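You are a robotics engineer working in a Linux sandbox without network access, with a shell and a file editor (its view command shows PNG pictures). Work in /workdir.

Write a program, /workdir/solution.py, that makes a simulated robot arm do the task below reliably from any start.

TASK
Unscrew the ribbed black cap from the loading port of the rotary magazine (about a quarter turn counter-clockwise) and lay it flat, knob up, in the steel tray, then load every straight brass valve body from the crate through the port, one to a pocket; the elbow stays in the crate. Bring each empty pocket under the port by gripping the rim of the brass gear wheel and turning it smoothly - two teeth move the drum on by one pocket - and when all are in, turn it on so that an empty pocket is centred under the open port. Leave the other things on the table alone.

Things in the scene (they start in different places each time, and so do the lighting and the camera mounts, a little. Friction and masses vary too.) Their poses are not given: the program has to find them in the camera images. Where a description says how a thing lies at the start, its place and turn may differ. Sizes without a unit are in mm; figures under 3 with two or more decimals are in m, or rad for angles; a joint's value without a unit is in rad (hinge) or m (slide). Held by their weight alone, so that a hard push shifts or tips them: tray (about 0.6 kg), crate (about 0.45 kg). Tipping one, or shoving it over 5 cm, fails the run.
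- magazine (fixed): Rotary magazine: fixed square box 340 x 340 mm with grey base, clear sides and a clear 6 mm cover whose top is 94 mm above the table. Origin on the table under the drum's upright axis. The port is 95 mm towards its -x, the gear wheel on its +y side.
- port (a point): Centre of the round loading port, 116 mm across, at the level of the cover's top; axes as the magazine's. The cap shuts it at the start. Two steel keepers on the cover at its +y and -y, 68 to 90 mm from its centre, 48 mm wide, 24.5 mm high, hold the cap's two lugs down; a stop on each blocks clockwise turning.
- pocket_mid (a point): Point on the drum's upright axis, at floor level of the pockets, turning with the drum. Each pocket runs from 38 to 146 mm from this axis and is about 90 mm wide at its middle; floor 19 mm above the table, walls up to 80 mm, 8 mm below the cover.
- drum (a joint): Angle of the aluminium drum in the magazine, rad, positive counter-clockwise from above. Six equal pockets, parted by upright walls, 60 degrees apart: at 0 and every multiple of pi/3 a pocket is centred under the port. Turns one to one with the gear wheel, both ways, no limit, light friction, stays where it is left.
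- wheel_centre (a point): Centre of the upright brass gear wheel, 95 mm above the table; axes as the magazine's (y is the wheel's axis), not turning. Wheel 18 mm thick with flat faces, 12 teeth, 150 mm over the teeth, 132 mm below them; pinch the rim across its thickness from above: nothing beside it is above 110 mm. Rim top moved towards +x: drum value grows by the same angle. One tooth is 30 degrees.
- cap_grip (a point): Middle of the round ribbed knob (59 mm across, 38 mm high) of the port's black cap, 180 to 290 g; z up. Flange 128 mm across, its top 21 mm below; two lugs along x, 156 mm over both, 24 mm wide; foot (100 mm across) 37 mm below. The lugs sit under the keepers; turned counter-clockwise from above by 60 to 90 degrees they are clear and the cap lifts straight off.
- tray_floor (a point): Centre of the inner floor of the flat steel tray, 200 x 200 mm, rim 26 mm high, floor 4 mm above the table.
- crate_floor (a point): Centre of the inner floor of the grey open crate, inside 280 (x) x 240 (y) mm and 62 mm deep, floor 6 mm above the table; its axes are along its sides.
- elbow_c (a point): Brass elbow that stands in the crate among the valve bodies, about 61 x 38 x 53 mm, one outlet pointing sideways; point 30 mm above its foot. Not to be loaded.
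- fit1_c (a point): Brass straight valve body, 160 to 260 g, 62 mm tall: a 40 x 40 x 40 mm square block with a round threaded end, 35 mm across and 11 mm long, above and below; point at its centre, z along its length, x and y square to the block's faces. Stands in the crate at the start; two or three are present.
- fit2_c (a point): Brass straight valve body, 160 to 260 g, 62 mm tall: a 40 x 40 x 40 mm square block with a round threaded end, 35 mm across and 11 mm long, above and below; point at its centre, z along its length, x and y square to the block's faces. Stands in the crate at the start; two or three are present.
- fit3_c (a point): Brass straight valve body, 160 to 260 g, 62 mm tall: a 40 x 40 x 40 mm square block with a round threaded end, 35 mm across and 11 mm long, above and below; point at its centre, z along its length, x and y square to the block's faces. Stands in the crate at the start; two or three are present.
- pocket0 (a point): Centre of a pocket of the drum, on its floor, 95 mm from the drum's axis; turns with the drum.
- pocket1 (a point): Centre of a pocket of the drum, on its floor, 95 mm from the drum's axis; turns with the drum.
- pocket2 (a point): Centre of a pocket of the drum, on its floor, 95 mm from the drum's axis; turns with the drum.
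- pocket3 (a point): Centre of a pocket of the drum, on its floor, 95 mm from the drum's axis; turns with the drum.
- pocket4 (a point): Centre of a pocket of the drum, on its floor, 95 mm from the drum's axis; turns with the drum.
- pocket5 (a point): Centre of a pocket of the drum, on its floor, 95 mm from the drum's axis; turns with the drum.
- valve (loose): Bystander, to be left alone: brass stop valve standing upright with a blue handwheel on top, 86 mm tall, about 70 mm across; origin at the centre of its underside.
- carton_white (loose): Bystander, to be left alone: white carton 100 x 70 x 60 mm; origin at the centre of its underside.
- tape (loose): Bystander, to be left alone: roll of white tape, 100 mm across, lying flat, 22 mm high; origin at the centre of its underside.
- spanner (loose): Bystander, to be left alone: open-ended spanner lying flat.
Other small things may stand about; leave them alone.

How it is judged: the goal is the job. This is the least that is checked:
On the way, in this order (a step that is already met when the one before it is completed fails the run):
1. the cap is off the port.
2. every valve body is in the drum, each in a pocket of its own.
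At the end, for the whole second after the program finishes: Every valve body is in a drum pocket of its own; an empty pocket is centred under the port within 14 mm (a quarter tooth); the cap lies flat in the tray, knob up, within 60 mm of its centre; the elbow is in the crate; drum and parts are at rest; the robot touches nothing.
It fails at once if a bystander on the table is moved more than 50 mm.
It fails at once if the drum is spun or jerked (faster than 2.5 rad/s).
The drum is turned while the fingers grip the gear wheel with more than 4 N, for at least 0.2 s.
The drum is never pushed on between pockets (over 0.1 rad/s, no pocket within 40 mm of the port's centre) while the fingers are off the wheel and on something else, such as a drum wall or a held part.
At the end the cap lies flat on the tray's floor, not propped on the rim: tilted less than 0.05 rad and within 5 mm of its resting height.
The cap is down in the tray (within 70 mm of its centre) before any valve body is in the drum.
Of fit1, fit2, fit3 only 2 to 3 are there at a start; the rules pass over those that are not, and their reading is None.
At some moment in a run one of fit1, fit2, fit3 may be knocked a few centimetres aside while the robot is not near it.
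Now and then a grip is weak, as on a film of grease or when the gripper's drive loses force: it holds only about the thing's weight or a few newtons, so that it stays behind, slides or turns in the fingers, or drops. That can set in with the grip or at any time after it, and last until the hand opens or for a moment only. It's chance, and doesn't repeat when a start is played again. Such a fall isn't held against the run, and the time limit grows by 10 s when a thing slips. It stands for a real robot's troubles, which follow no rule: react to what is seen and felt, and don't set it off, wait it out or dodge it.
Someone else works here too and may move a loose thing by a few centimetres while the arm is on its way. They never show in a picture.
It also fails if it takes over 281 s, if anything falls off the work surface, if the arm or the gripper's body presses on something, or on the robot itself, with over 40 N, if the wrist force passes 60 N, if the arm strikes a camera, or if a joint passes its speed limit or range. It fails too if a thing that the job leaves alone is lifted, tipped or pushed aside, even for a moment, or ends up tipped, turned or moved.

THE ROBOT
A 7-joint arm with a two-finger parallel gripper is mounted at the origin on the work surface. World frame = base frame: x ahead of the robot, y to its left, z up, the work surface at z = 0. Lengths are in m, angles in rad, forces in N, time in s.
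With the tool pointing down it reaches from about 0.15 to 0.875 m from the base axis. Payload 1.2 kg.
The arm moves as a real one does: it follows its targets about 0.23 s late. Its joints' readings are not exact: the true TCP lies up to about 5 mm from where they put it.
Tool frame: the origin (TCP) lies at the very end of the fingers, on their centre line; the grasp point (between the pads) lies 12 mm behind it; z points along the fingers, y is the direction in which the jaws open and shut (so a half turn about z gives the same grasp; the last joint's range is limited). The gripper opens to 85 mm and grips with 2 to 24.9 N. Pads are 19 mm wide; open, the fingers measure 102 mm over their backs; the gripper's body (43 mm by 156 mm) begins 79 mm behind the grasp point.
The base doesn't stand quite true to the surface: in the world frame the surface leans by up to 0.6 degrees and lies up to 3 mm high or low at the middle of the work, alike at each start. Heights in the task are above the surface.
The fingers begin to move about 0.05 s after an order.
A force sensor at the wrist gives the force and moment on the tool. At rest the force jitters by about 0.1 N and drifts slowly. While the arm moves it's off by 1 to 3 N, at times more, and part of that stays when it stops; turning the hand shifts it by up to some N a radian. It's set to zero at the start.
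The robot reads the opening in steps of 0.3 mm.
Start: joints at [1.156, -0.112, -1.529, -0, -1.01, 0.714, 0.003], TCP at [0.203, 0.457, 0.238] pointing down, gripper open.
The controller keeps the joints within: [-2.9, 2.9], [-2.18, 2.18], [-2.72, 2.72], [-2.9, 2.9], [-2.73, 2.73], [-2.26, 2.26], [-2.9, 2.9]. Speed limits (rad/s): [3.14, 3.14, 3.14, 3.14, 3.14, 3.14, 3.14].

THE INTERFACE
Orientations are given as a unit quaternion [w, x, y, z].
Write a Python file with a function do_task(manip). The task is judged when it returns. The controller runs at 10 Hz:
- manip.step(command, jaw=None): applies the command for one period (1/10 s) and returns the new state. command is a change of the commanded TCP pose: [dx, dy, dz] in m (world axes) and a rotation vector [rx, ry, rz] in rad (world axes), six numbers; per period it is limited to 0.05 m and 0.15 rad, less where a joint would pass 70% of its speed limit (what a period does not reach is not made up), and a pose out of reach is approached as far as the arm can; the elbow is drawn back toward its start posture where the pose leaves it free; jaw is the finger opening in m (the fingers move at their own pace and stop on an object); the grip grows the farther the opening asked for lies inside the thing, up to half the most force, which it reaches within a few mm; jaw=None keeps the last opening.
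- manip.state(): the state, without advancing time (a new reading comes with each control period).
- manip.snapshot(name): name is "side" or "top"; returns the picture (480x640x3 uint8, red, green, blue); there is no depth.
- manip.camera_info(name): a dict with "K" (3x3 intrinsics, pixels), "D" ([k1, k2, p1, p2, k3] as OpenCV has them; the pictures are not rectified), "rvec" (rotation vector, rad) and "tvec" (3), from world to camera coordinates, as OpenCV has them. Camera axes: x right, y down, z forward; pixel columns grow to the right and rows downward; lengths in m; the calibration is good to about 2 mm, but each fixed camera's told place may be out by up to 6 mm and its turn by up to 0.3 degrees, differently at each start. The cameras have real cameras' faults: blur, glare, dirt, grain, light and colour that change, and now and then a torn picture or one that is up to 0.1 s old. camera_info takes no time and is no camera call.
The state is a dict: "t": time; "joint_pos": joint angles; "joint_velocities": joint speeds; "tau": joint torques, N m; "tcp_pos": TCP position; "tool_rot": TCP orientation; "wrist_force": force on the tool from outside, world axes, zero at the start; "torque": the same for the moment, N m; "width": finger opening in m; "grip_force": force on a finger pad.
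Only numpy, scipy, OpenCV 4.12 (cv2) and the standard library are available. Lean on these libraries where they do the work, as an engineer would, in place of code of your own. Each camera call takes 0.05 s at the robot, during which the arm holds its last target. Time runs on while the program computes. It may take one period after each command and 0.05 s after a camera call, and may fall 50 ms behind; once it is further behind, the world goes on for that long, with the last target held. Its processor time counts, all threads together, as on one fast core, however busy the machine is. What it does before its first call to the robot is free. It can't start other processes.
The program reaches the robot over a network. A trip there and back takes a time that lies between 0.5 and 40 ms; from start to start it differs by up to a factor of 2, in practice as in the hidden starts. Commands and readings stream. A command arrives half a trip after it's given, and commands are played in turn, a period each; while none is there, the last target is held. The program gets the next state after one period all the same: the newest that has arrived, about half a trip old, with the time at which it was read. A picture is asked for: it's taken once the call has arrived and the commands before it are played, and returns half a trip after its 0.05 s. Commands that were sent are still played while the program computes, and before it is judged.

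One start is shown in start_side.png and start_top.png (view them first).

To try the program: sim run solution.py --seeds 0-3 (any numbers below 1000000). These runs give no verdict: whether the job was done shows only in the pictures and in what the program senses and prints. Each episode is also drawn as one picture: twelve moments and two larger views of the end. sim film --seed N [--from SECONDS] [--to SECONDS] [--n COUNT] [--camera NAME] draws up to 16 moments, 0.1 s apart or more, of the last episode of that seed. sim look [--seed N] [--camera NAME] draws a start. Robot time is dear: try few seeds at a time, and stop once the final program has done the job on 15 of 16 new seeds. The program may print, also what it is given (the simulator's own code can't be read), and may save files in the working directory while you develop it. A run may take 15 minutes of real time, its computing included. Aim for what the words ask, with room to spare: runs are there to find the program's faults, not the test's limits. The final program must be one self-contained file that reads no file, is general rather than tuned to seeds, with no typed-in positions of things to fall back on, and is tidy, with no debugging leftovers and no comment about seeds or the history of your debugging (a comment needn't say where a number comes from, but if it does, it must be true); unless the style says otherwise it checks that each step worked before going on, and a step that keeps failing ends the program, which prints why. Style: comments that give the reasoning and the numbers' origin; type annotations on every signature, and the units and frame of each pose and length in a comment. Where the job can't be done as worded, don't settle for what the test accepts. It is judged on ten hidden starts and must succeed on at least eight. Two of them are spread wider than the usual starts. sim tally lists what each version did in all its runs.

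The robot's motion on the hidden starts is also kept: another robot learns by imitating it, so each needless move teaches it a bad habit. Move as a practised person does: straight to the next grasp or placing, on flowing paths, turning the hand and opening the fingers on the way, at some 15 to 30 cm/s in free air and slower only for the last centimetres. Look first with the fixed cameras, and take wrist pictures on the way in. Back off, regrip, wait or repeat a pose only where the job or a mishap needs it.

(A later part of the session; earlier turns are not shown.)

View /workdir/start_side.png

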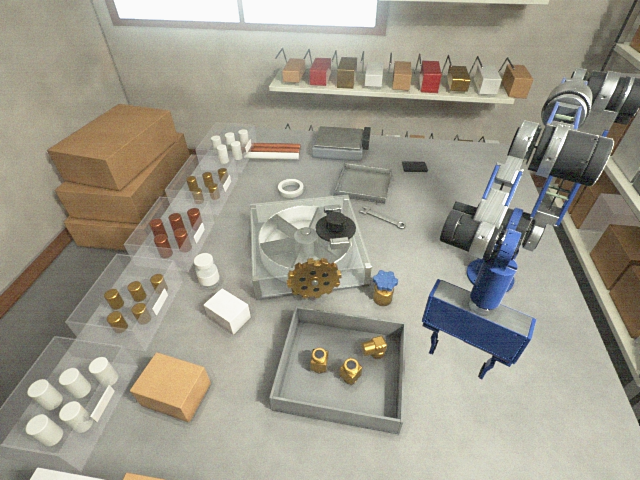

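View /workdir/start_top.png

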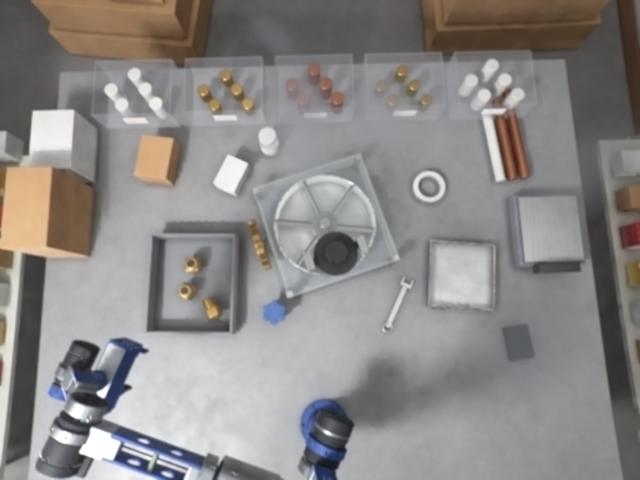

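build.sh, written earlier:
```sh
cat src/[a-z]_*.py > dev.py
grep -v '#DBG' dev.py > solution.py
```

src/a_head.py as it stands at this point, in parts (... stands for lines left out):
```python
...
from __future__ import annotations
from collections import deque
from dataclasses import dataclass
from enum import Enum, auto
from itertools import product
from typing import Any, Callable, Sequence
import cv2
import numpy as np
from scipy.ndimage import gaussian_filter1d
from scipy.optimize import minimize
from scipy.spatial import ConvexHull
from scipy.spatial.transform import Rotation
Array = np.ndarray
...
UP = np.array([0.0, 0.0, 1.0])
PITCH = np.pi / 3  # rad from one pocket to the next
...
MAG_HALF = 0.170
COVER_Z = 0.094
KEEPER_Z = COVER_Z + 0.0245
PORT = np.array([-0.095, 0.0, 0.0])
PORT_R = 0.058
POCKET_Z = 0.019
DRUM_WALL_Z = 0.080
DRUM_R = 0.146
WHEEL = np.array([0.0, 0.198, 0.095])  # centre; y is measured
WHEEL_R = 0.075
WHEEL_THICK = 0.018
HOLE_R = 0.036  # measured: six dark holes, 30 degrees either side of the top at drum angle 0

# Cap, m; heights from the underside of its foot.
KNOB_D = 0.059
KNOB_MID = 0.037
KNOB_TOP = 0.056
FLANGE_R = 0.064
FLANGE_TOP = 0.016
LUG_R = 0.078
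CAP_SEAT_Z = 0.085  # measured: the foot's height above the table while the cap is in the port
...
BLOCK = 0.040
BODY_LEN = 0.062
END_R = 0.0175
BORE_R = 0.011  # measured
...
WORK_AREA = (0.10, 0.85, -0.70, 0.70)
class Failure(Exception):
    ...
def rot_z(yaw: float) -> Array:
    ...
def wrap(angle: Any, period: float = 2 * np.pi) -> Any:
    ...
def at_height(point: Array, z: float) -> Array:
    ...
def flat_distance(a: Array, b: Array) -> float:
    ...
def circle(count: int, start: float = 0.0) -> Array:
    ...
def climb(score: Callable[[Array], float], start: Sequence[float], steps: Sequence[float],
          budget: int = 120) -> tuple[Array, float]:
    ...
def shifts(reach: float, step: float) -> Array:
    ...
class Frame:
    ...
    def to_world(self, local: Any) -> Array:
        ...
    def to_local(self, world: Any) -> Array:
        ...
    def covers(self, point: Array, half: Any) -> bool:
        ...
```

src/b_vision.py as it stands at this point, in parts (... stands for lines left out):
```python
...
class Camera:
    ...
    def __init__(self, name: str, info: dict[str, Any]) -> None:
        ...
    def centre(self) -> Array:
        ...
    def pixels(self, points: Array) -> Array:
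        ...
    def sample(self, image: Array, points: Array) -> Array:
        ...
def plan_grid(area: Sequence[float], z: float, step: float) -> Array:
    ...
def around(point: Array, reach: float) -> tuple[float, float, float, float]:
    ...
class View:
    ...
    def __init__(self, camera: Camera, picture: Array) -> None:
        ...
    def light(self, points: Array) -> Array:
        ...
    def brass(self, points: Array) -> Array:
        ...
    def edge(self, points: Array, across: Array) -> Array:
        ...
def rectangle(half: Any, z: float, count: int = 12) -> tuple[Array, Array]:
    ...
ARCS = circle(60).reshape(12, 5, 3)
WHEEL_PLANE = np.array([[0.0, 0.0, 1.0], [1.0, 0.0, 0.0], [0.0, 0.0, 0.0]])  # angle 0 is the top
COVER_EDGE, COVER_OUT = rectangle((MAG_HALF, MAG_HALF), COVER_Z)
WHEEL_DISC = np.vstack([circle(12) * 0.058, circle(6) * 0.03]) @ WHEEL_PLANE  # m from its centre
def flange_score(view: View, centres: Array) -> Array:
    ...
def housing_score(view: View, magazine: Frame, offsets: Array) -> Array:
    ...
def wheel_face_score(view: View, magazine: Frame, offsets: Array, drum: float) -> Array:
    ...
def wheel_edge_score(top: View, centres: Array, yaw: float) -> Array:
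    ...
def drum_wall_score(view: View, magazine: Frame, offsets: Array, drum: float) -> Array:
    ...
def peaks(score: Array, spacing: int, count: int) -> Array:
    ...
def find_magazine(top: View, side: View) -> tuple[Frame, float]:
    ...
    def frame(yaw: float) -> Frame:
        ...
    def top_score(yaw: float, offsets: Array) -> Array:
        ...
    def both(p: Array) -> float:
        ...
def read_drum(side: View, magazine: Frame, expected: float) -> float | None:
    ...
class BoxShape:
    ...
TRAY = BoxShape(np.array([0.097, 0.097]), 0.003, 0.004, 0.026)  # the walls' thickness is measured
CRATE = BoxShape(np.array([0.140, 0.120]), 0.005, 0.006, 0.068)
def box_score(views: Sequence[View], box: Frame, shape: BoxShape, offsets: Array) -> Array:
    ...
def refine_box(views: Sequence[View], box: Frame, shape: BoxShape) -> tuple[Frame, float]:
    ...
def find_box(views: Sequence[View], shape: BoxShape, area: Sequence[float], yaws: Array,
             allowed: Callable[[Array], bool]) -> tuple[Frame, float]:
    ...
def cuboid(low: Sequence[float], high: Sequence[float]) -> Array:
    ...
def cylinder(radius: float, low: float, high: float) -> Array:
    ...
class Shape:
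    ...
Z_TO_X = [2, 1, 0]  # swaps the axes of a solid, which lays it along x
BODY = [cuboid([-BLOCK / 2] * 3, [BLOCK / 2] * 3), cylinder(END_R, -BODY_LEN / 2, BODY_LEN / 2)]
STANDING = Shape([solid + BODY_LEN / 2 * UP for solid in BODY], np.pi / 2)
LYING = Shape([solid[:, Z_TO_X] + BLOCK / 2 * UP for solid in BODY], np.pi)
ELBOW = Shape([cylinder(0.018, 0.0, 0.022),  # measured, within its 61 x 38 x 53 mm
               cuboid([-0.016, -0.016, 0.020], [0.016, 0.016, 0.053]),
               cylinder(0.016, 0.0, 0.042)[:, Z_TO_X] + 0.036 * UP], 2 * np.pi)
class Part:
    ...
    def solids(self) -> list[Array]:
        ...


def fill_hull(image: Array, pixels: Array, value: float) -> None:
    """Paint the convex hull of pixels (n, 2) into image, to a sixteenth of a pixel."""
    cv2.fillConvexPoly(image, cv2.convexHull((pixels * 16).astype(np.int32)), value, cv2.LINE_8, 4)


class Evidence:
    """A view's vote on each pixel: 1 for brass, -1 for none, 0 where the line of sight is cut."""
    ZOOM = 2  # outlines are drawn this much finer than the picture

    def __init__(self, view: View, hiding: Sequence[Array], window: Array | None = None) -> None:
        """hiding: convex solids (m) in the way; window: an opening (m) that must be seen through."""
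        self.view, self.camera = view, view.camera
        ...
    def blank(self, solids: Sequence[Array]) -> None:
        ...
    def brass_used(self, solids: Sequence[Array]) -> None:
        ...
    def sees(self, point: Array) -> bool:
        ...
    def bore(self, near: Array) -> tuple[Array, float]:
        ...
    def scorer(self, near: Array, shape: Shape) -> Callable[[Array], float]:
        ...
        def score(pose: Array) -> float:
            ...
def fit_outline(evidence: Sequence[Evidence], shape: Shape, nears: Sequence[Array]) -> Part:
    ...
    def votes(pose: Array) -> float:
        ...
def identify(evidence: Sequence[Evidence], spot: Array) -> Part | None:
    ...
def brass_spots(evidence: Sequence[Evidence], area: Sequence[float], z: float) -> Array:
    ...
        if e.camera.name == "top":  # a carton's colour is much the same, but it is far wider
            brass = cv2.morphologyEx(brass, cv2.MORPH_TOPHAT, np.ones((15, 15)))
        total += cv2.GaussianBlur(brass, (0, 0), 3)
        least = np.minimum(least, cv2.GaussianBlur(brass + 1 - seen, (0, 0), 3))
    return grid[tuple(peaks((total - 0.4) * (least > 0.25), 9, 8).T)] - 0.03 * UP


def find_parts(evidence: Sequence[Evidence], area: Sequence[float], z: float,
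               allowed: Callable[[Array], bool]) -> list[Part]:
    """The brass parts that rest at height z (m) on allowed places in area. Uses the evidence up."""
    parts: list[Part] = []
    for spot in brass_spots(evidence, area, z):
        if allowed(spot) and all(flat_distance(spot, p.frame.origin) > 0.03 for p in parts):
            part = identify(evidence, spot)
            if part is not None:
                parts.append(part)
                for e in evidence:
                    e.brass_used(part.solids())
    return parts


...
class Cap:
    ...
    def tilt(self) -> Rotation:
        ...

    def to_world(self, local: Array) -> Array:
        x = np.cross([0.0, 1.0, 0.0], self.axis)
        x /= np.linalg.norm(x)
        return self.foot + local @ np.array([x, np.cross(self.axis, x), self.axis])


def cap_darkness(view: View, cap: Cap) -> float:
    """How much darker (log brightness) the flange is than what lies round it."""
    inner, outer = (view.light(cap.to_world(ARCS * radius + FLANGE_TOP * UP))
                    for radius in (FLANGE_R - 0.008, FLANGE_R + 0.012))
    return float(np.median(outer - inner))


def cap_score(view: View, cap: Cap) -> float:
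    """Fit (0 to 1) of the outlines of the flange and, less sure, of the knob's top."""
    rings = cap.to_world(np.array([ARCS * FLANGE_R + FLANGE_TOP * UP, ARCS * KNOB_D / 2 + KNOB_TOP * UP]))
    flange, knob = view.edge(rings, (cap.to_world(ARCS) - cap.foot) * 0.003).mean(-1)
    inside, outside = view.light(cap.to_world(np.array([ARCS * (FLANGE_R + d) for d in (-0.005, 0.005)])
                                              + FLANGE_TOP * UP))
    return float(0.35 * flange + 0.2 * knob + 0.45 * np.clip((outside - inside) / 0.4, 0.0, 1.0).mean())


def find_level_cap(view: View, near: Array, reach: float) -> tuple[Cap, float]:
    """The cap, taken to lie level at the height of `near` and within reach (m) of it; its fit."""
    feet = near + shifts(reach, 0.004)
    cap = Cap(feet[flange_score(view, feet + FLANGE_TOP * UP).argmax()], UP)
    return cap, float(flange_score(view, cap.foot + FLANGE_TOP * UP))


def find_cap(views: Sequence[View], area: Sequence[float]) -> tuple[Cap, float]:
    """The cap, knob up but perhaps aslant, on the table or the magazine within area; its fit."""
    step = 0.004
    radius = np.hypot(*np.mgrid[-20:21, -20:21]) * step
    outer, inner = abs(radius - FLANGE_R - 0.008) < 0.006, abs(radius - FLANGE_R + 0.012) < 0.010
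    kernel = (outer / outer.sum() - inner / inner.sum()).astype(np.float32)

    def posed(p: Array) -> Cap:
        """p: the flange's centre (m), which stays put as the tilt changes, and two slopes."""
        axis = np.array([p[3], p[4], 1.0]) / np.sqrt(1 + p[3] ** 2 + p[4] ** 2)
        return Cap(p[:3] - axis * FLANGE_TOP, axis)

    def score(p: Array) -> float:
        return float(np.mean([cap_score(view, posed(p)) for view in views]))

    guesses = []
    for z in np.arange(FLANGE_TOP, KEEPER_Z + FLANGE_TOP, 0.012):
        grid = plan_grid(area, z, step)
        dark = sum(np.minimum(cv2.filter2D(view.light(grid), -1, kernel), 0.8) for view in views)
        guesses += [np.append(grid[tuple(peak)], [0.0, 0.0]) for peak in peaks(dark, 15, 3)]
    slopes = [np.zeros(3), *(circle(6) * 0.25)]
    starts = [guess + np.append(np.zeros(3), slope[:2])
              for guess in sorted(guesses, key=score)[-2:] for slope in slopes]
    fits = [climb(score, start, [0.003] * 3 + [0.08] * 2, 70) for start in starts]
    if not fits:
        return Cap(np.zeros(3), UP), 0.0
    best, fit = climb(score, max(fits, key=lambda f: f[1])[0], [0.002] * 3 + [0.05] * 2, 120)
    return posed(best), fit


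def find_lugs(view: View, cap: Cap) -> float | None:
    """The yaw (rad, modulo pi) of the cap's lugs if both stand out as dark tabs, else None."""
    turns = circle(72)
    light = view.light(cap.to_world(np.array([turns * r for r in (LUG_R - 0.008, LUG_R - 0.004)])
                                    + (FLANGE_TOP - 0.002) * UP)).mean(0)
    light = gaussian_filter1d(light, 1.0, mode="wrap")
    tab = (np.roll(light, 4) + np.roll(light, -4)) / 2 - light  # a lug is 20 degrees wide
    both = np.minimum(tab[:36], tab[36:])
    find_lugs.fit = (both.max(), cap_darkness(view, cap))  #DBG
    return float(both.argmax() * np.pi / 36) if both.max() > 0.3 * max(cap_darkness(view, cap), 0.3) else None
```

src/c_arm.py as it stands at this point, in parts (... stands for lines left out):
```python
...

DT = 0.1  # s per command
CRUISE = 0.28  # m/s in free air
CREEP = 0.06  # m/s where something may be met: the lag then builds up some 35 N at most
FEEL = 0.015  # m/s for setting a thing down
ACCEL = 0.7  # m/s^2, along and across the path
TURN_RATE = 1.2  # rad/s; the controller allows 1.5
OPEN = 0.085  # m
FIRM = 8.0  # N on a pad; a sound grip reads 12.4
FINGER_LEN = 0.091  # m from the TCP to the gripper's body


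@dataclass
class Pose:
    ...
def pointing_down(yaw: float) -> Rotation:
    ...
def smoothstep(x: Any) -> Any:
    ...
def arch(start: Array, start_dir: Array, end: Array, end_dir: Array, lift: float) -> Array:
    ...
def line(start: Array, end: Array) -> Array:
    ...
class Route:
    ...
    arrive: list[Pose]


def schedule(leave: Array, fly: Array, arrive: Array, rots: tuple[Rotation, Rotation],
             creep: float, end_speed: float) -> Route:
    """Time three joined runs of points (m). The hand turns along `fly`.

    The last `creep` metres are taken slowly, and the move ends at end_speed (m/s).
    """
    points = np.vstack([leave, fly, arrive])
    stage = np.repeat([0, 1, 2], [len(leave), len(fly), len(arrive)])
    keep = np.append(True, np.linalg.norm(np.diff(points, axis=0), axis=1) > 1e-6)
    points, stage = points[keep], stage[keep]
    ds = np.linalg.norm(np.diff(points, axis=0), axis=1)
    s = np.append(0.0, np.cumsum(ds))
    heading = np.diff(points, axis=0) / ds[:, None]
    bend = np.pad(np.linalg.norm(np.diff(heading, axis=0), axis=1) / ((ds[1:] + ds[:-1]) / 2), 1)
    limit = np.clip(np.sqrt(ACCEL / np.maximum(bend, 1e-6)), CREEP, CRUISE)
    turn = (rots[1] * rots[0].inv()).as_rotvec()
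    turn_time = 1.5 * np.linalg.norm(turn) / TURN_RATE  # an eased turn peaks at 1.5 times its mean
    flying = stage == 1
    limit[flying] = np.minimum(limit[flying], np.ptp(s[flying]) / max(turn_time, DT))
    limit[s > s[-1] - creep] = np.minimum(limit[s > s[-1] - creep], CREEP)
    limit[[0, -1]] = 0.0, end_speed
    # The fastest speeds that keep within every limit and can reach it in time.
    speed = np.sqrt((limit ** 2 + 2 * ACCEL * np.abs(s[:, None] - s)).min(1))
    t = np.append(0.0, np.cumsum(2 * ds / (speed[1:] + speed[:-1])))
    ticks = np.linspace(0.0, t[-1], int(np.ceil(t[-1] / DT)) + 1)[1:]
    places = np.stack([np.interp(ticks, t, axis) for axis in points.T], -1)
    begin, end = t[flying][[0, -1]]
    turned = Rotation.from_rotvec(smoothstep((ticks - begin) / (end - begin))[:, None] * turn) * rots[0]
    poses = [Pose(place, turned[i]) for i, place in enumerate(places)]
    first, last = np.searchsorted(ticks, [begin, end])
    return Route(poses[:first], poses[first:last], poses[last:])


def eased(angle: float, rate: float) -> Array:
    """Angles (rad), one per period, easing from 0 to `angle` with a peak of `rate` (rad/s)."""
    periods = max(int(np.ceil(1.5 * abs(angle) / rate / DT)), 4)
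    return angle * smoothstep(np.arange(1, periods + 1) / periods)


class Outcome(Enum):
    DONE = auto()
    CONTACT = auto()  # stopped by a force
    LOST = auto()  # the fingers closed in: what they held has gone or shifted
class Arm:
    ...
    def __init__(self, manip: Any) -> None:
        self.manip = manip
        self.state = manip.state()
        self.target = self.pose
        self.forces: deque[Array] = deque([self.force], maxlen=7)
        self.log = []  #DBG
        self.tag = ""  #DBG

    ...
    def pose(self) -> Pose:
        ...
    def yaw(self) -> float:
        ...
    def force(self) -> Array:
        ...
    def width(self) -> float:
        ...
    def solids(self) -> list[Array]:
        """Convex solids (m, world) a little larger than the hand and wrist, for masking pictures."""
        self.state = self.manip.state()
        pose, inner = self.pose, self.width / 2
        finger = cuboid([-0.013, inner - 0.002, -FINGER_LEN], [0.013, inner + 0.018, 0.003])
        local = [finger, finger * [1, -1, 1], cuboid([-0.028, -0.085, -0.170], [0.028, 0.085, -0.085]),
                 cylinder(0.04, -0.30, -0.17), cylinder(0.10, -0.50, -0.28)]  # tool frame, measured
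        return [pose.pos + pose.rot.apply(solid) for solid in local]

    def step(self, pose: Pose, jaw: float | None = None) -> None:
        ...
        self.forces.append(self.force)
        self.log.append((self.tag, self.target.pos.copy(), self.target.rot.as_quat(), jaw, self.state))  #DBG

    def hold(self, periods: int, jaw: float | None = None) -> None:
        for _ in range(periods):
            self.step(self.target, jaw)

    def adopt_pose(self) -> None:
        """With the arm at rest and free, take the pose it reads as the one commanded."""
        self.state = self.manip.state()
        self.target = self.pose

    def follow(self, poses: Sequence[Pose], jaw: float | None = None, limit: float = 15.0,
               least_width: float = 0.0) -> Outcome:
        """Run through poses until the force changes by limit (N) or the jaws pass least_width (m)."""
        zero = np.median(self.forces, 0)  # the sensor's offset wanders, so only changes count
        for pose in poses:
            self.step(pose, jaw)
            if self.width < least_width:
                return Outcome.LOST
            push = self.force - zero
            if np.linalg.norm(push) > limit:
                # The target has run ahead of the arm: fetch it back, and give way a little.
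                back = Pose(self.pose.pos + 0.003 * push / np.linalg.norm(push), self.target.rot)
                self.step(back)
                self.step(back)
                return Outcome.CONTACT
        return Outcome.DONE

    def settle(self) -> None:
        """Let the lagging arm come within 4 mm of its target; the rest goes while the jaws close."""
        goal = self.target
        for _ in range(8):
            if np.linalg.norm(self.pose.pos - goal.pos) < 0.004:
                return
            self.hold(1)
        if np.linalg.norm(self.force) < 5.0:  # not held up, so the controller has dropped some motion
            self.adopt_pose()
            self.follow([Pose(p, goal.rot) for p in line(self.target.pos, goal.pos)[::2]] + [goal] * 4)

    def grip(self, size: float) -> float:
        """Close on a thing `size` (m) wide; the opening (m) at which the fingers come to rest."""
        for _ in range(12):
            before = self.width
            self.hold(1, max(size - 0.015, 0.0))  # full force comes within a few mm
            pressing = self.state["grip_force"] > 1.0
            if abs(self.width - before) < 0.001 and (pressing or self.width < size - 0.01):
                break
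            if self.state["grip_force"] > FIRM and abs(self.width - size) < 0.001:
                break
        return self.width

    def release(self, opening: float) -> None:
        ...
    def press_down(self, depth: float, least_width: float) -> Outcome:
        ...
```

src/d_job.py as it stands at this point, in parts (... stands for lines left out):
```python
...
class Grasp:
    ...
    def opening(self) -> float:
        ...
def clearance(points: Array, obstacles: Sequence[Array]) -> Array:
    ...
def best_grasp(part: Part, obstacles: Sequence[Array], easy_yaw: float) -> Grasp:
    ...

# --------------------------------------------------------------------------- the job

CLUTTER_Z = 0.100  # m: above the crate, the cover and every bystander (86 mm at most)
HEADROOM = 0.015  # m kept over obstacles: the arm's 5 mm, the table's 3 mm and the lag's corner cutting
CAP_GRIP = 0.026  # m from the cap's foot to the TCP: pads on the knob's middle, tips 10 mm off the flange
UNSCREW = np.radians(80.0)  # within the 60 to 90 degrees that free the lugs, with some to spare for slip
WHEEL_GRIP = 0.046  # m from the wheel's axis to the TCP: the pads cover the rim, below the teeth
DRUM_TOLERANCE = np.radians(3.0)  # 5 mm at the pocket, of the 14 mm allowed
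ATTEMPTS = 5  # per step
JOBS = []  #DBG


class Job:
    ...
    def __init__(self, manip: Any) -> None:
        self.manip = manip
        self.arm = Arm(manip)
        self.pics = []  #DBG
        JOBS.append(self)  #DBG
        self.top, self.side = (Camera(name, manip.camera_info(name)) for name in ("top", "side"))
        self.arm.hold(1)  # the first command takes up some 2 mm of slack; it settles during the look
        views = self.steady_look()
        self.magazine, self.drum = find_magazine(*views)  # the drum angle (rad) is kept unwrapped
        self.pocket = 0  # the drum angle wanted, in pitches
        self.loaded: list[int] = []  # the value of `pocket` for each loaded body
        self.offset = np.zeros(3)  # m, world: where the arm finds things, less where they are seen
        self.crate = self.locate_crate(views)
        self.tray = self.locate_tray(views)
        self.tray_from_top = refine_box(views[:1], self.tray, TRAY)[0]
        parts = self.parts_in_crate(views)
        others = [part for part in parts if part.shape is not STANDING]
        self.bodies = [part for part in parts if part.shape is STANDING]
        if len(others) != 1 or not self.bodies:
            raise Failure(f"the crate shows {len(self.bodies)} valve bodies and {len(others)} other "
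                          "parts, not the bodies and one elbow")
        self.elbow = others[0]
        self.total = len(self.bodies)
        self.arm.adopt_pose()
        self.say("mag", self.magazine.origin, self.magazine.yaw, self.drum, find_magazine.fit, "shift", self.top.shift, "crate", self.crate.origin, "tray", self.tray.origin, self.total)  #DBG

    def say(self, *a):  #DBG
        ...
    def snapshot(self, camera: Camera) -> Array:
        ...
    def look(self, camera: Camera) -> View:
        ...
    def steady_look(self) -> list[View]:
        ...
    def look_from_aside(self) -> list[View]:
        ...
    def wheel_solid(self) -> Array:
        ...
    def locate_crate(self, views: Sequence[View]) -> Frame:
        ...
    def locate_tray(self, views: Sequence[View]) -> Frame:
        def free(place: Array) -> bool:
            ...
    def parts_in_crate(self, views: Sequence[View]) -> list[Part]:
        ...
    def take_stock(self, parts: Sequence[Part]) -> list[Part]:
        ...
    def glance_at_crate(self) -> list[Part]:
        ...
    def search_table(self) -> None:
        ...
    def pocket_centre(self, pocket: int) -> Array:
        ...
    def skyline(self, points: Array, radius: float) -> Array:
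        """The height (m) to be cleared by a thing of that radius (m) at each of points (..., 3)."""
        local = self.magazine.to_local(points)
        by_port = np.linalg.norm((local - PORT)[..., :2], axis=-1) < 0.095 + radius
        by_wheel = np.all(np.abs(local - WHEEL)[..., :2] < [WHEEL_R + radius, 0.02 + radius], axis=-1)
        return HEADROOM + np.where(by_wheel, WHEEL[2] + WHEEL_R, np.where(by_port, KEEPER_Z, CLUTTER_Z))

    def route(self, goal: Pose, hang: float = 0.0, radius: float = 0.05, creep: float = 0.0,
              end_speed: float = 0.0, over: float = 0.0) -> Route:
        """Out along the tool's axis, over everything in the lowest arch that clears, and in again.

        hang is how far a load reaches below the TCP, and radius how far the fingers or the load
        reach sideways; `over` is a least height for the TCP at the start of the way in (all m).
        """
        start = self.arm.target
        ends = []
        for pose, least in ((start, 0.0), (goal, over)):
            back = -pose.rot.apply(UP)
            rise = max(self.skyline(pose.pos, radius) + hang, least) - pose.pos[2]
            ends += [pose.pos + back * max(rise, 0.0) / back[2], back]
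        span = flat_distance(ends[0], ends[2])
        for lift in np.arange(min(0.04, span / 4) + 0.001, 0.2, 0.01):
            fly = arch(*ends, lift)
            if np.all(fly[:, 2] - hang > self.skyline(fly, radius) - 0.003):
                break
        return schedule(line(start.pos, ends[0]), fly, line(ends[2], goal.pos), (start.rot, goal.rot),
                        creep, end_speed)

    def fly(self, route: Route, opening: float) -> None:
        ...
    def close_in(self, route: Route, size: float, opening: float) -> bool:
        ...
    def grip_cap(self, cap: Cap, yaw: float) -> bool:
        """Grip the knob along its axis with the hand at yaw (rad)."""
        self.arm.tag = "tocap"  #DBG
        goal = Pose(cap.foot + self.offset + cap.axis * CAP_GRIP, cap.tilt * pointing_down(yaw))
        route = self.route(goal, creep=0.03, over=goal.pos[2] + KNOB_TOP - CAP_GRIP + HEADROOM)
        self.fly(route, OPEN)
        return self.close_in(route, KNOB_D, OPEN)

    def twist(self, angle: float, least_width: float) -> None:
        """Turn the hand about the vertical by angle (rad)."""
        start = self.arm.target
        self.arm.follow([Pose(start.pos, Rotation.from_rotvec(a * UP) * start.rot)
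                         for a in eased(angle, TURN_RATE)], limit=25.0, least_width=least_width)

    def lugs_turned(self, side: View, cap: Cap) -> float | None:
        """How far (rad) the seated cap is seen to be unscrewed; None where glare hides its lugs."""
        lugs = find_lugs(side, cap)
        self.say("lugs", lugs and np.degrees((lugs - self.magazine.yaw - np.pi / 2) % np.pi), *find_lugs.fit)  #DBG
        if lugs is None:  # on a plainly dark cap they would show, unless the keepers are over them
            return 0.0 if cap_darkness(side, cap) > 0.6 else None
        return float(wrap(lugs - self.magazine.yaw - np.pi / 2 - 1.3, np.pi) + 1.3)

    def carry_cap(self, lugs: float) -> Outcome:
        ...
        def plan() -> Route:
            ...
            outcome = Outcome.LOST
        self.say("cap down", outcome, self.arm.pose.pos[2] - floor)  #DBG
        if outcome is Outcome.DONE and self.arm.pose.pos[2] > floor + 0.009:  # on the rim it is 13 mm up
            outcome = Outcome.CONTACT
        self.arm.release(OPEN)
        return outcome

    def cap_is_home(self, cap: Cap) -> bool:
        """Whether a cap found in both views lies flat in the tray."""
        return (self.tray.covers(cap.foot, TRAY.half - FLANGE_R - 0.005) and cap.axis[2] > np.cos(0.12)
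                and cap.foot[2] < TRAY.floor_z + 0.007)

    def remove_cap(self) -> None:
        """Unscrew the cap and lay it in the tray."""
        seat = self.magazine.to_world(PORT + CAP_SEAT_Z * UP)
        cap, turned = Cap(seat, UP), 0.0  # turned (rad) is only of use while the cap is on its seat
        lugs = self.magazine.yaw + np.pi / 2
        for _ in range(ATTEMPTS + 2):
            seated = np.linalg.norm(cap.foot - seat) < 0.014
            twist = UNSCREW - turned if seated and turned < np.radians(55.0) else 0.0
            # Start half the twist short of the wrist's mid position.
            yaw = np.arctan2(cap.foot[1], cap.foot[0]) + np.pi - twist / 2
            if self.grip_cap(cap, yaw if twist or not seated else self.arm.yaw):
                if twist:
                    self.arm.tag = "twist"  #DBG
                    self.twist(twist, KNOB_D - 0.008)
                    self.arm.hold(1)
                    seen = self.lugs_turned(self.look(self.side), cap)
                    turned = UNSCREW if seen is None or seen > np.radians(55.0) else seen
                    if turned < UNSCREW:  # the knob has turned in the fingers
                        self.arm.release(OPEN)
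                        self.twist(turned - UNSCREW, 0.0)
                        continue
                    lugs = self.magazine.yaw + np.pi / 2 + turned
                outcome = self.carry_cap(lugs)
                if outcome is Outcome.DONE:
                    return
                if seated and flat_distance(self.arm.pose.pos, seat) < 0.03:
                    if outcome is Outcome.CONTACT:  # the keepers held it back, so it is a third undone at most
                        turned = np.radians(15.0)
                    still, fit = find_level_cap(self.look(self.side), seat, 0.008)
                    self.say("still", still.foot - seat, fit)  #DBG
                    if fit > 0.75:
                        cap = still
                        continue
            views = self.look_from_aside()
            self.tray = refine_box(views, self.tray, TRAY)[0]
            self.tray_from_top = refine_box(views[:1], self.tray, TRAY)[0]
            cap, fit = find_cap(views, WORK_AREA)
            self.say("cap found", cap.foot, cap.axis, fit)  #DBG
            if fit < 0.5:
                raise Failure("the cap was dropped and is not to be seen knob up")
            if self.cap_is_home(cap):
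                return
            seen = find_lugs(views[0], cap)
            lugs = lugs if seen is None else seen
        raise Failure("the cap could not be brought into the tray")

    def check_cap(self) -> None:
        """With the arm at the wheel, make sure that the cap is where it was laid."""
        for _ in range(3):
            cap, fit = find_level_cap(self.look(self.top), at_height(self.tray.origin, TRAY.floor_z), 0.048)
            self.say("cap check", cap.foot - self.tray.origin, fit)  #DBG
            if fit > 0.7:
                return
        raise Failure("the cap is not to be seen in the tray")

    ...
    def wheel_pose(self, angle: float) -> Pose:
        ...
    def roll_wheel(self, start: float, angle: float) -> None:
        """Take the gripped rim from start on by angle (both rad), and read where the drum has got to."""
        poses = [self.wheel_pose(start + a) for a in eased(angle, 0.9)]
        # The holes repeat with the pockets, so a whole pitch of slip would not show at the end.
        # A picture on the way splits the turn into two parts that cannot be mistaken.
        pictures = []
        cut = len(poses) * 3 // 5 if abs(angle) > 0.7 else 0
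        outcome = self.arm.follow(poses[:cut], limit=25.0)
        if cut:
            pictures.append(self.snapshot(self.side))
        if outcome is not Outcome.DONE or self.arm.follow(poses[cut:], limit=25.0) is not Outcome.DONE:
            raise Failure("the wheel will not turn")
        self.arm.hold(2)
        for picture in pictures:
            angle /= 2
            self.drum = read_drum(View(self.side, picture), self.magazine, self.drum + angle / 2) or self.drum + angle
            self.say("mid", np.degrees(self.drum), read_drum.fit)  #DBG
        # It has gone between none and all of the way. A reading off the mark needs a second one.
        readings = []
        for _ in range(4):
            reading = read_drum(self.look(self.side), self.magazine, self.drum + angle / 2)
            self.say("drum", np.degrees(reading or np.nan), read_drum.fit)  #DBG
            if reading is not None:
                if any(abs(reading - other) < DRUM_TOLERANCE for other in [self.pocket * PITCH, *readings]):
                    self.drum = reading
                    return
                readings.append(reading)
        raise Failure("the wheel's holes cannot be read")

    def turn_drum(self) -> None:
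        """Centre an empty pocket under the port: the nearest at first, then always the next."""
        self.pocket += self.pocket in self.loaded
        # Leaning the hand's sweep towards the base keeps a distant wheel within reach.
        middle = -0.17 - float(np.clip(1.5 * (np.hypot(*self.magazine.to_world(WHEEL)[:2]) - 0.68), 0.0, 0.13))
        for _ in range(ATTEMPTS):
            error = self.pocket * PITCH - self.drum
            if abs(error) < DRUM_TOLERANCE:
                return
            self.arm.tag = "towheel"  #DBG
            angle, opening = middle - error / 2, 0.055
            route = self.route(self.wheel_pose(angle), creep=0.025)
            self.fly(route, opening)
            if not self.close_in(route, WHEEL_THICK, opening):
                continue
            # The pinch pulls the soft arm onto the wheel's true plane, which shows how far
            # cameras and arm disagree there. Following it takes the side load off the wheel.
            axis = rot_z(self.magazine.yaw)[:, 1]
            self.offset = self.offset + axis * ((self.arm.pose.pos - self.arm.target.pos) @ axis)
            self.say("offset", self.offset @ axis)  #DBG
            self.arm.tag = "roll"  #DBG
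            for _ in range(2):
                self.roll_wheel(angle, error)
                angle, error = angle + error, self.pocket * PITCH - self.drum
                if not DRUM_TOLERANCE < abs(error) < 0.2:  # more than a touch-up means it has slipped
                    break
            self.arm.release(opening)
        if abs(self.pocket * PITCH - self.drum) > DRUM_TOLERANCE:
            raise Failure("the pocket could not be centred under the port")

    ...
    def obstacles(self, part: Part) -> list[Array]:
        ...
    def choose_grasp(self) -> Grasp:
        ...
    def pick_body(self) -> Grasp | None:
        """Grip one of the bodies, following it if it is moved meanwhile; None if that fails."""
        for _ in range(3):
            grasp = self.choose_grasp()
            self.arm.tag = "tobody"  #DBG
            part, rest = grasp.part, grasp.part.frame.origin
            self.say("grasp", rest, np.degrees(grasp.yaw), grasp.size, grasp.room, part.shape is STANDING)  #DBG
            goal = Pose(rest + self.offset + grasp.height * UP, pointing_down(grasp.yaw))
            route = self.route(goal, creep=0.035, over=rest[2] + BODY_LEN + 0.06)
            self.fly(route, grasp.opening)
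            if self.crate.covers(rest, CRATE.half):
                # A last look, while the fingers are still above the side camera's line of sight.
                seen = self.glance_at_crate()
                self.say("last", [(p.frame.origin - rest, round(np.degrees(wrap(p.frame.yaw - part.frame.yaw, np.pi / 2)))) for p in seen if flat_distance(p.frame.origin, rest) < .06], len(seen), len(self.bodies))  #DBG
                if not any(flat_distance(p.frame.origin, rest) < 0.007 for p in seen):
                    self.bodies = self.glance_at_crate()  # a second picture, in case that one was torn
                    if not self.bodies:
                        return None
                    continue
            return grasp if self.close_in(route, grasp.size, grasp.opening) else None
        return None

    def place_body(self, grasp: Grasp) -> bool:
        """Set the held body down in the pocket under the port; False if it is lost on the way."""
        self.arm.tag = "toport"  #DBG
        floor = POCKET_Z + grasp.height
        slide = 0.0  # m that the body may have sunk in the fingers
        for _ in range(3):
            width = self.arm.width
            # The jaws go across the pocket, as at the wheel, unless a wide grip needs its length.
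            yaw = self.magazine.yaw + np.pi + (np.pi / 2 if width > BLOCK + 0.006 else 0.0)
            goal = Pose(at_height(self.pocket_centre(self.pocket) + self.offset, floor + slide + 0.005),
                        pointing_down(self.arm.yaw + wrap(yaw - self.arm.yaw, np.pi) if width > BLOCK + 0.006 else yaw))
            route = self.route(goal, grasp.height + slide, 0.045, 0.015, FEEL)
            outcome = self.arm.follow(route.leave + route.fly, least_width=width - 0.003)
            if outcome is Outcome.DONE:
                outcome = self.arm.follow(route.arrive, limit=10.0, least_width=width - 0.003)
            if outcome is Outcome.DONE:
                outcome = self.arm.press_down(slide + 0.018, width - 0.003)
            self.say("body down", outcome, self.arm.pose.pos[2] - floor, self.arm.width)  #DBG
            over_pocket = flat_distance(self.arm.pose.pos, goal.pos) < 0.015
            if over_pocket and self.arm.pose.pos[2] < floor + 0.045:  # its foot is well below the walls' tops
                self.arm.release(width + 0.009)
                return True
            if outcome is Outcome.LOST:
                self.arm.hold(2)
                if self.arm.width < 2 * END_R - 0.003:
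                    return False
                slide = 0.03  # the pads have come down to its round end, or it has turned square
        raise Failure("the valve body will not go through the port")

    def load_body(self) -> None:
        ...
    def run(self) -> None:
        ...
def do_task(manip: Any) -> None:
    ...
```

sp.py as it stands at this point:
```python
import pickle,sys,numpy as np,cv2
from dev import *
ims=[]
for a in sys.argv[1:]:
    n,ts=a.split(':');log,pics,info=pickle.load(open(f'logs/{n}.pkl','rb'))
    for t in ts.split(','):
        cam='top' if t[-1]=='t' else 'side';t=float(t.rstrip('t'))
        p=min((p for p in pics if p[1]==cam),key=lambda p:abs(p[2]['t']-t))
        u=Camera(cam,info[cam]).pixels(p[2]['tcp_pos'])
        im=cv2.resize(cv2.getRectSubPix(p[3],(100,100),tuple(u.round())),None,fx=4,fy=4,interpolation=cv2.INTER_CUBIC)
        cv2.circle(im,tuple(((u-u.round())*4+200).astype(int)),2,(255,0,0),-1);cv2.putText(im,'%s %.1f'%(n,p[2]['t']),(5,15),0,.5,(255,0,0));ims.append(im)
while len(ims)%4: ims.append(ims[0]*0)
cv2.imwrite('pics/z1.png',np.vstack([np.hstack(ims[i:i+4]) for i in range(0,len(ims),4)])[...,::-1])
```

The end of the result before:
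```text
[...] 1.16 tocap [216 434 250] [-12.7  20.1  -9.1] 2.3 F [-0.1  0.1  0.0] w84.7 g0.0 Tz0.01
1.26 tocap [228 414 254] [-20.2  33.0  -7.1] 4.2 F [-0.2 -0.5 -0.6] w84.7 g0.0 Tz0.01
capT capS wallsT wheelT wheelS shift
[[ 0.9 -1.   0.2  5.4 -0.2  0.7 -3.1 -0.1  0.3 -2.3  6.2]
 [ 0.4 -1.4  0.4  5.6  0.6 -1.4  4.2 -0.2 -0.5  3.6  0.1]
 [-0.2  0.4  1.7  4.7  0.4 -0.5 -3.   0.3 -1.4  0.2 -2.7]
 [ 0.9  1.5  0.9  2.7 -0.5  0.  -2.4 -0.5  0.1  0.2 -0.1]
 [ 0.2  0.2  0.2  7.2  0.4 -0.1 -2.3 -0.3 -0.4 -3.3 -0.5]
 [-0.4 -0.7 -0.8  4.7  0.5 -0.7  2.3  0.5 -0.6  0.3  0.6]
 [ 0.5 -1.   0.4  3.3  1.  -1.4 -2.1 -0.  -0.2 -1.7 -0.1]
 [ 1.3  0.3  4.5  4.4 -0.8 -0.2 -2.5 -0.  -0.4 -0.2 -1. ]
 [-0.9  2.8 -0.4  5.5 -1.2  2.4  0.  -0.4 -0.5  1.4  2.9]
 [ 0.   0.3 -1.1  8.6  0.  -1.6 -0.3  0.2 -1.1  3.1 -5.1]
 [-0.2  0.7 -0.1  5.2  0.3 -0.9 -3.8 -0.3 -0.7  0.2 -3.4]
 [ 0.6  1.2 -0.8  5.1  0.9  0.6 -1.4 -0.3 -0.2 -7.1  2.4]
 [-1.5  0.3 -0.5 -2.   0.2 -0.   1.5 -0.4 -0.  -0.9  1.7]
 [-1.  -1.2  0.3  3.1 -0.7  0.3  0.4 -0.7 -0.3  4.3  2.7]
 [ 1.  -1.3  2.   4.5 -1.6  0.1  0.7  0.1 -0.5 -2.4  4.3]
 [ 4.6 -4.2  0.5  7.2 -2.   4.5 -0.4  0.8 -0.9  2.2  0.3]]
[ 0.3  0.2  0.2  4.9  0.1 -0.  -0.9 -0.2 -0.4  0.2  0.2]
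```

```bash
cd /workdir; cat > ed.py <<'E'
def edit(p,*pairs):
    s=open(p).read()
    for pr in pairs:
        if len(pr)==2:
            assert s.count(pr[0])==1,(s.count(pr[0]),pr[0]);s=s.replace(*pr)
        else:
            a=s.index(pr[0]);b=s.index(pr[1],a) if pr[1] else len(s);s=s[:a]+pr[2]+s[b:]
    open(p,'w').write(s)
E
python3 - <<'E'
from ed import edit
edit('src/a_head.py',("0.0, 0.198, 0.095","0.0, 0.197, 0.095"))
edit('src/b_vision.py',
("class Evidence:","    ZOOM",'''def in_sight(view: View, hiding: Sequence[Array], points: Array) -> Array:
    """1 for each world point (m) that none of the convex solids `hiding` covers in view, else 0."""
    seen = np.ones_like(view.light_map)
    for solid in hiding:
        fill_hull(seen, view.camera.pixels(solid), 0.0)
    return view.camera.sample(seen, points)


class Evidence:
    """A view's vote on each pixel: 1 for brass, -1 for none, 0 where the line of sight is cut."""
'''),
("def find_parts(",'''def find_parts('''),
("def cap_darkness","def cap_score",""),
("def find_level_cap","def find_cap",'''def find_level_cap(view: View, near: Array, reach: float, hiding: Sequence[Array] = ()) -> tuple[Cap, float]:
    """The cap, level at the height of `near` and within reach (m) of it, and its edge's contrast."""
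    rim = near + FLANGE_TOP * UP + ARCS * FLANGE_R
    arcs = ARCS[in_sight(view, hiding, rim).min(-1) > 0.5]
    if len(arcs) < 4:
        return Cap(near, UP), 0.0

    def contrast(feet: Array) -> Array:
        centres = feet[..., None, None, :] + FLANGE_TOP * UP
        step = view.light(centres + arcs * (FLANGE_R + 0.003)) - view.light(centres + arcs * (FLANGE_R - 0.003))
        return np.sqrt(np.abs(step.mean(-1))).mean(-1) ** 2

    feet = near + shifts(reach, 0.003)
    best, fit = climb(lambda p: contrast(at_height(p, near[2])), feet[contrast(feet).argmax(), :2], [0.001] * 2, 25)
    return Cap(at_height(best, near[2]), UP), fit


'''),
("def find_lugs",None,'''def find_lugs(view: View, cap: Cap, hiding: Sequence[Array] = ()) -> float | None:
    """The yaw (rad, modulo pi) of the cap's lugs if both stand out as dark tabs, else None."""
    points = cap.to_world(np.array([circle(72) * r for r in (LUG_R - 0.007, LUG_R - 0.003)]) + FLANGE_TOP * UP)
    light = gaussian_filter1d(view.light(points).mean(0), 1.0, mode="wrap")
    # A lug is 20 degrees wide, so the flange's edge is bare 25 degrees to either side of it.
    tab = (np.minimum(np.roll(light, 5), np.roll(light, -5)) - light) * in_sight(view, hiding, points).min(0)
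    both = np.minimum(tab[:36], tab[36:])
    find_lugs.fit = both.max()  #DBG
    return float(both.argmax() * np.pi / 36) if both.max() > 0.2 else None


def tray_shift(before: Sequence[View], now: Sequence[View], tray: Frame, hiding: Sequence[Array]) -> Array:
    """How far (m, world) the tray has moved between two looks, from what shows of its rim."""
    step, reach = 0.003, 20
    grid = tray.to_world(plan_grid(around(np.zeros(3), 0.12 + reach * step), TRAY.rim_z, step))
    rim = np.abs(np.abs(tray.to_local(grid)[..., :2]).max(-1) - TRAY.half[0]) < 0.015
    match = 0.0
    for old, new in zip(before, now):
        seen = cv2.erode(in_sight(new, hiding, grid), np.ones((3, 3)))
        # Only fine detail is compared, since the arm's soft shadow comes and goes.
        was, is_now = (np.clip(light - cv2.GaussianBlur(light, (0, 0), 3), -0.08, 0.08)
                       for light in (old.light(grid), new.light(grid)))
        template = (was * rim)[reach:-reach, reach:-reach].astype(np.float32)
        match = match + cv2.matchTemplate(is_now * seen, template, cv2.TM_CCORR)
    best = np.array(np.unravel_index(match.argmax(), match.shape))
    tray_shift.fit = (match.max(), match[reach, reach], (best - reach) * 3)  #DBG
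    if match.max() < 1.3 * match[reach, reach]:
        return np.zeros(3)
    return rot_z(tray.yaw) @ np.append((best - reach) * step, 0.0)


'''))
edit('src/c_arm.py',
("             creep: float, end_speed: float) -> Route:","             creep: tuple[float, float], end_speed: float) -> Route:"),
("    The last `creep` metres are taken slowly, and the move ends at end_speed (m/s).","    creep gives the lengths (m) taken slowly at the start and at the end, where end_speed (m/s) is left."),
("    limit[s > s[-1] - creep] = np.minimum(limit[s > s[-1] - creep], CREEP)\n","    slow = (s < creep[0]) | (s > s[-1] - creep[1])\n    limit[slow] = np.minimum(limit[slow], CREEP)\n"),
("    periods = max(int(np.ceil(1.5 * abs(angle) / rate / DT)), 4)","    periods = int(np.ceil(max(1.5 * abs(angle) / rate, np.sqrt(6 * abs(angle) / TURN_ACCEL), DT) / DT))"),
("OPEN = 0.085","TURN_ACCEL = 2.5  # rad/s^2\nOPEN = 0.085"),
("        self.forces: deque","        self.in_step = False  # whether `target` is known to be the controller's own\n        self.forces: deque"),
("        return [pose.pos + pose.rot.apply(solid) for solid in local]\n",'''        hand = [pose.pos + pose.rot.apply(solid) for solid in local]
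        forearm = np.vstack([hand[-1].mean(0) + cylinder(0.06, 0.0, 0.15), cylinder(0.06, 0.5, 0.8)])
        return [*hand, forearm]
'''),
("larger than the hand and wrist","larger than the hand and arm"),
("    def adopt_pose","    def follow",""),
("    def settle","    def grip",'''    def settle(self) -> None:
        """Let the lagging arm come within 3 mm of its target; the rest goes while the jaws close."""
        goal = self.target
        for _ in range(8):
            before = self.pose.pos
            if self.in_step and np.linalg.norm(before - goal.pos) < 0.003:
                return
            self.hold(1)
            if np.linalg.norm(self.pose.pos - before) < 0.0008:
                break
        # At rest and free, the reading is the controller's target. It starts some 3 mm from the
        # first reading, and motion that a joint could not make is dropped.
        if np.linalg.norm(self.force) < 5.0:
            self.target, self.in_step = self.pose, True
            if np.linalg.norm(self.target.pos - goal.pos) > 0.005:
                self.follow([Pose(p, goal.rot) for p in line(self.target.pos, goal.pos)[::2]] + [goal] * 3)

'''))
edit('src/d_job.py',
("        self.arm.hold(1)  # the first command takes up some 2 mm of slack; it settles during the look\n",""),
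("        self.arm.adopt_pose()\n",""),
("        self.tray_from_top = refine_box(views[:1], self.tray, TRAY)[0]\n        parts","        self.first_side = views[1]\n        self.tray_views = views  # the pictures in which the tray was at self.tray\n        parts"),
("creep: float = 0.0,\n              end_speed","creep: tuple[float, float] = (0.0, 0.0),\n              end_speed"),
("        start = self.arm.target\n        ends = []\n",'''        start = self.arm.target
        way = goal.pos - start.pos
        if np.linalg.norm(np.cross(way, goal.rot.apply(UP))) < 0.008:  # on the way in already
            points = np.linspace(start.pos, goal.pos + 1e-4 * UP, 80)
            return schedule(points[:1], points[:20], points[20:], (start.rot, goal.rot), creep, end_speed)
        ends = []
'''),
("creep=0.03, over","creep=(0.0, 0.03), over"),("creep=0.025)","creep=(0.0, 0.025))"),("creep=0.035,","creep=(0.0, 0.035),"),("0.045, 0.015, FEEL)","0.045, (0.0, 0.015), FEEL)"),
("    def lugs_turned","    def cap_is_home",'''    def glance_at_seat(self) -> tuple[Array | None, float | None]:
        """How far (m, world) the cap sits off the port's centre, and how far (rad) it is unscrewed.

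        Either is None if it is not to be seen, the cap having gone or glare having whitened it.
        """
        side, hiding = self.look(self.side), self.arm.solids()
        seat = self.magazine.to_world(PORT + CAP_SEAT_Z * UP)
        # Fitting the same arcs in the first picture cancels what the flange's thickness adds.
        (shut, plain), (now, fit) = (find_level_cap(view, seat, 0.015, hiding) for view in (self.first_side, side))
        lugs = find_lugs(side, Cap(seat + now.foot - shut.foot, UP), hiding)
        self.say("seat", now.foot - shut.foot, plain, fit, "lugs", lugs and np.degrees((lugs - self.magazine.yaw - np.pi / 2) % np.pi), float(find_lugs.fit))  #DBG
        if fit < 0.6 * plain or fit < 0.1:
            return None, None
        if lugs is None:  # on a plainly dark cap they would show, were the keepers not over them
            return now.foot - shut.foot, 0.0 if fit > 0.4 else None
        return now.foot - shut.foot, float((lugs - self.magazine.yaw - np.pi / 2) % np.pi)

    def centre_cap(self, off_centre: Array) -> None:
        """Move the held cap back by off_centre (m): its flange passes the keepers with 4 mm to spare."""
        start, centred = self.arm.target, self.arm.pose.pos - off_centre
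        self.arm.follow([Pose(start.pos + at_height(centred - start.pos, 0.0) * part, start.rot) for part in (0.6, 1.0)])
        # The jaws centre the knob along their own axis, so that way this is the hand's true error.
        axis = start.rot.apply([0.0, 1.0, 0.0])
        self.offset = self.offset + axis * ((centred - self.magazine.to_world(PORT) - self.offset) @ axis)
        self.say("centre", centred - self.magazine.to_world(PORT), self.offset)  #DBG

    def carry_cap(self, lugs: float) -> Outcome:
        """Lay the held cap in the tray and let go; lugs is their yaw (rad) at the start.

        DONE if it came down at the floor's height, CONTACT if it was stopped, else LOST.
        """
        self.arm.tag = "totray"  #DBG
        least, floor = KNOB_D - 0.008, TRAY.floor_z + CAP_GRIP
        # With the lugs on a diagonal the cap has 33 mm to spare all round instead of 19.
        easy = self.magazine.yaw + np.pi
        rot = pointing_down(easy + wrap(self.arm.yaw + self.tray.yaw + np.pi / 4 - lugs - easy, np.pi / 2))

        def plan(creep: float) -> Route:
            goal = Pose(at_height(self.tray.origin + self.offset, floor + 0.005), rot)
            return self.route(goal, CAP_GRIP, LUG_R, (creep, 0.02), FEEL)

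        route = plan(0.02)
        outcome = self.arm.follow(route.leave + route.fly, least_width=least)
        if outcome is Outcome.DONE:  # a last look, in case the tray has been moved
            views = [self.look(self.top), self.look(self.side)]
            housing = self.magazine.to_world(cuboid([-MAG_HALF, -MAG_HALF, 0], [MAG_HALF, MAG_HALF, COVER_Z]))
            held = self.arm.pose.pos + cylinder(LUG_R + 0.01, -CAP_GRIP, 0.0)
            shift = tray_shift(self.tray_views, views, self.tray, [housing, held, *self.arm.solids()])
            self.say("tray", shift, tray_shift.fit)  #DBG
            rest = route.arrive
            if np.linalg.norm(shift) > 0.008:
                self.tray = Frame(self.tray.origin + shift, self.tray.yaw)
                route = plan(0.0)
                rest = route.leave + route.fly + route.arrive
            outcome = self.arm.follow(rest, limit=10.0, least_width=least)
        if outcome is Outcome.DONE and self.arm.press_down(0.022, least) is Outcome.LOST:
            outcome = Outcome.LOST
        self.say("cap down", outcome, self.arm.pose.pos[2] - floor)  #DBG
        if outcome is Outcome.DONE and self.arm.pose.pos[2] > floor + 0.009:  # on the rim it is 13 mm up
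            outcome = Outcome.CONTACT
        self.arm.release(OPEN)
        return outcome

'''),
("    def remove_cap","    def check_cap",'''    def remove_cap(self) -> None:
        """Unscrew the cap and lay it in the tray."""
        seat, shut = self.magazine.to_world(PORT + CAP_SEAT_Z * UP), self.magazine.yaw + np.pi / 2
        cap, turned = Cap(seat, UP), 0.0  # rad from shut, so that the lugs' yaw is shut + turned
        for _ in range(ATTEMPTS + 2):
            seated = np.linalg.norm(cap.foot - seat) < 0.016
            twist = UNSCREW - turned if seated and turned < LUGS_FREE else 0.0
            # On its seat, the twist ends with the jaws across the keepers, as they go at the wheel.
            if self.grip_cap(cap, np.pi + (self.magazine.yaw - twist if seated else np.arctan2(*cap.foot[1::-1]))):
                if twist:
                    self.twist(twist)
                    turned += twist
                if seated:
                    off_centre, seen = self.glance_at_seat()
                    if seen is not None and seen < LUGS_FREE:  # a second picture, in case that one was torn
                        off_centre, seen = self.glance_at_seat()
                    turned = turned if seen is None else seen
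                    if turned < LUGS_FREE:  # the knob has turned in the fingers
                        self.arm.release(OPEN)
                        continue
                    if off_centre is not None:
                        self.centre_cap(off_centre)
                outcome = self.carry_cap(shut + turned)
                if outcome is Outcome.DONE:
                    return
                if seated and flat_distance(self.arm.pose.pos, seat) < 0.03:
                    self.arm.hold(2)
                    off_centre, seen = self.glance_at_seat()
                    if off_centre is not None:
                        cap = Cap(seat + off_centre, UP)
                        if seen is None and outcome is Outcome.CONTACT and twist:
                            turned = np.radians(15.0)  # the keepers held it back
                        continue
            self.tray_views = views = self.look_from_aside()
            self.tray = refine_box(views, self.tray, TRAY)[0]
            cap, fit = find_cap(views, WORK_AREA)
            self.say("cap found", cap.foot, cap.axis, fit)  #DBG
            if fit < 0.5:
                raise Failure("the cap was dropped and is not to be seen knob up")
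            if self.cap_is_home(cap):
                return
            lugs = find_lugs(views[0], cap)
            turned = turned if lugs is None else (lugs - shut) % np.pi
        raise Failure("the cap could not be brought into the tray")

'''),
("    def twist(","    def glance_at_seat",'''    def twist(self, angle: float) -> None:
        """Turn the gripped knob counter-clockwise by angle (rad)."""
        self.arm.tag = "twist"  #DBG
        start = self.arm.target
        self.arm.follow([Pose(start.pos, Rotation.from_rotvec(a * UP) * start.rot)
                         for a in eased(angle, TURN_RATE)], limit=25.0)
        self.arm.hold(1)

'''),
("WHEEL_GRIP =","LUGS_FREE = np.radians(55.0)  # 60 degrees, less the reading's error\nWHEEL_GRIP ="),
("            if fit > 0.7:\n                return","            if fit > 0.15:\n                return"),
("        self.arm.hold(2)\n        for picture","        self.arm.hold(3)\n        for picture"),
('self.say("offset", self.offset @ axis)','self.say("offset", self.offset @ axis * 1000)'),
)
E
sh build.sh; cat > t10.py <<'E'
from dev import *
import pickle,sys
class M:
    def __init__(s,st): s.st=st
    def state(s): return s.st
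def load(n):
    log,pics,info=pickle.load(open(f'logs/{n}.pkl','rb'))
    class MM:
        k=0
        def state(s): return s.st
        def camera_info(s,c): return info[c]
        def snapshot(s,c):
            p=s.q.pop(0);assert p[1]==c,(p[1],c);s.st=p[2];return p[3]
    m=MM();m.q=list(pics);m.st=pics[0][2];j=Job(m);return j,m,pics
if __name__=='__main__':
  for n in sys.argv[1:]:
    j,m,pics=load(n)
    for p in pics:
        if p[0] in('twist','totray') and p[1]=='side':
            m.q=[p];j.glance_at_seat()
E
python3 t10.py 1757d 33ff7
```

```text
0.4 cratefit 0.883
0.4 trayfit 0.687
0.4 mag [ 0.5547 -0.1065  0.    ] 0.112 0.265 7.468 shift [-0.0023  0.0058  0.    ] crate [0.4812 0.364  0.    ] tray [ 0.4687 -0.4324  0.    ] 3
7.1 seat [0.0058 0.0068 0.    ] 0.396 0.269 lugs 78.606 0.469
8.1 seat [-0.0003  0.0009  0.    ] 0.357 0.254 lugs 78.606 0.456
17.7 seat [-0.0021 -0.0014  0.    ] 0.417 0.346 lugs None -0.000
0.4 cratefit 1.092
0.4 trayfit 0.823
0.4 mag [ 0.6028 -0.0463  0.    ] -0.068 0.473 7.091 shift [-0.0002 -0.0032  0.    ] crate [0.5313 0.3411 0.    ] tray [ 0.4226 -0.3564  0.    ] 3
6.9 seat [0.0065 0.0016 0.    ] 0.406 0.282 lugs 73.873 0.254
11.8 seat [0.0062 0.0017 0.    ] 0.405 0.348 lugs 123.873 0.261
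16.3 seat [0.0066 0.0013 0.    ] 0.405 0.386 lugs None 0.000
```

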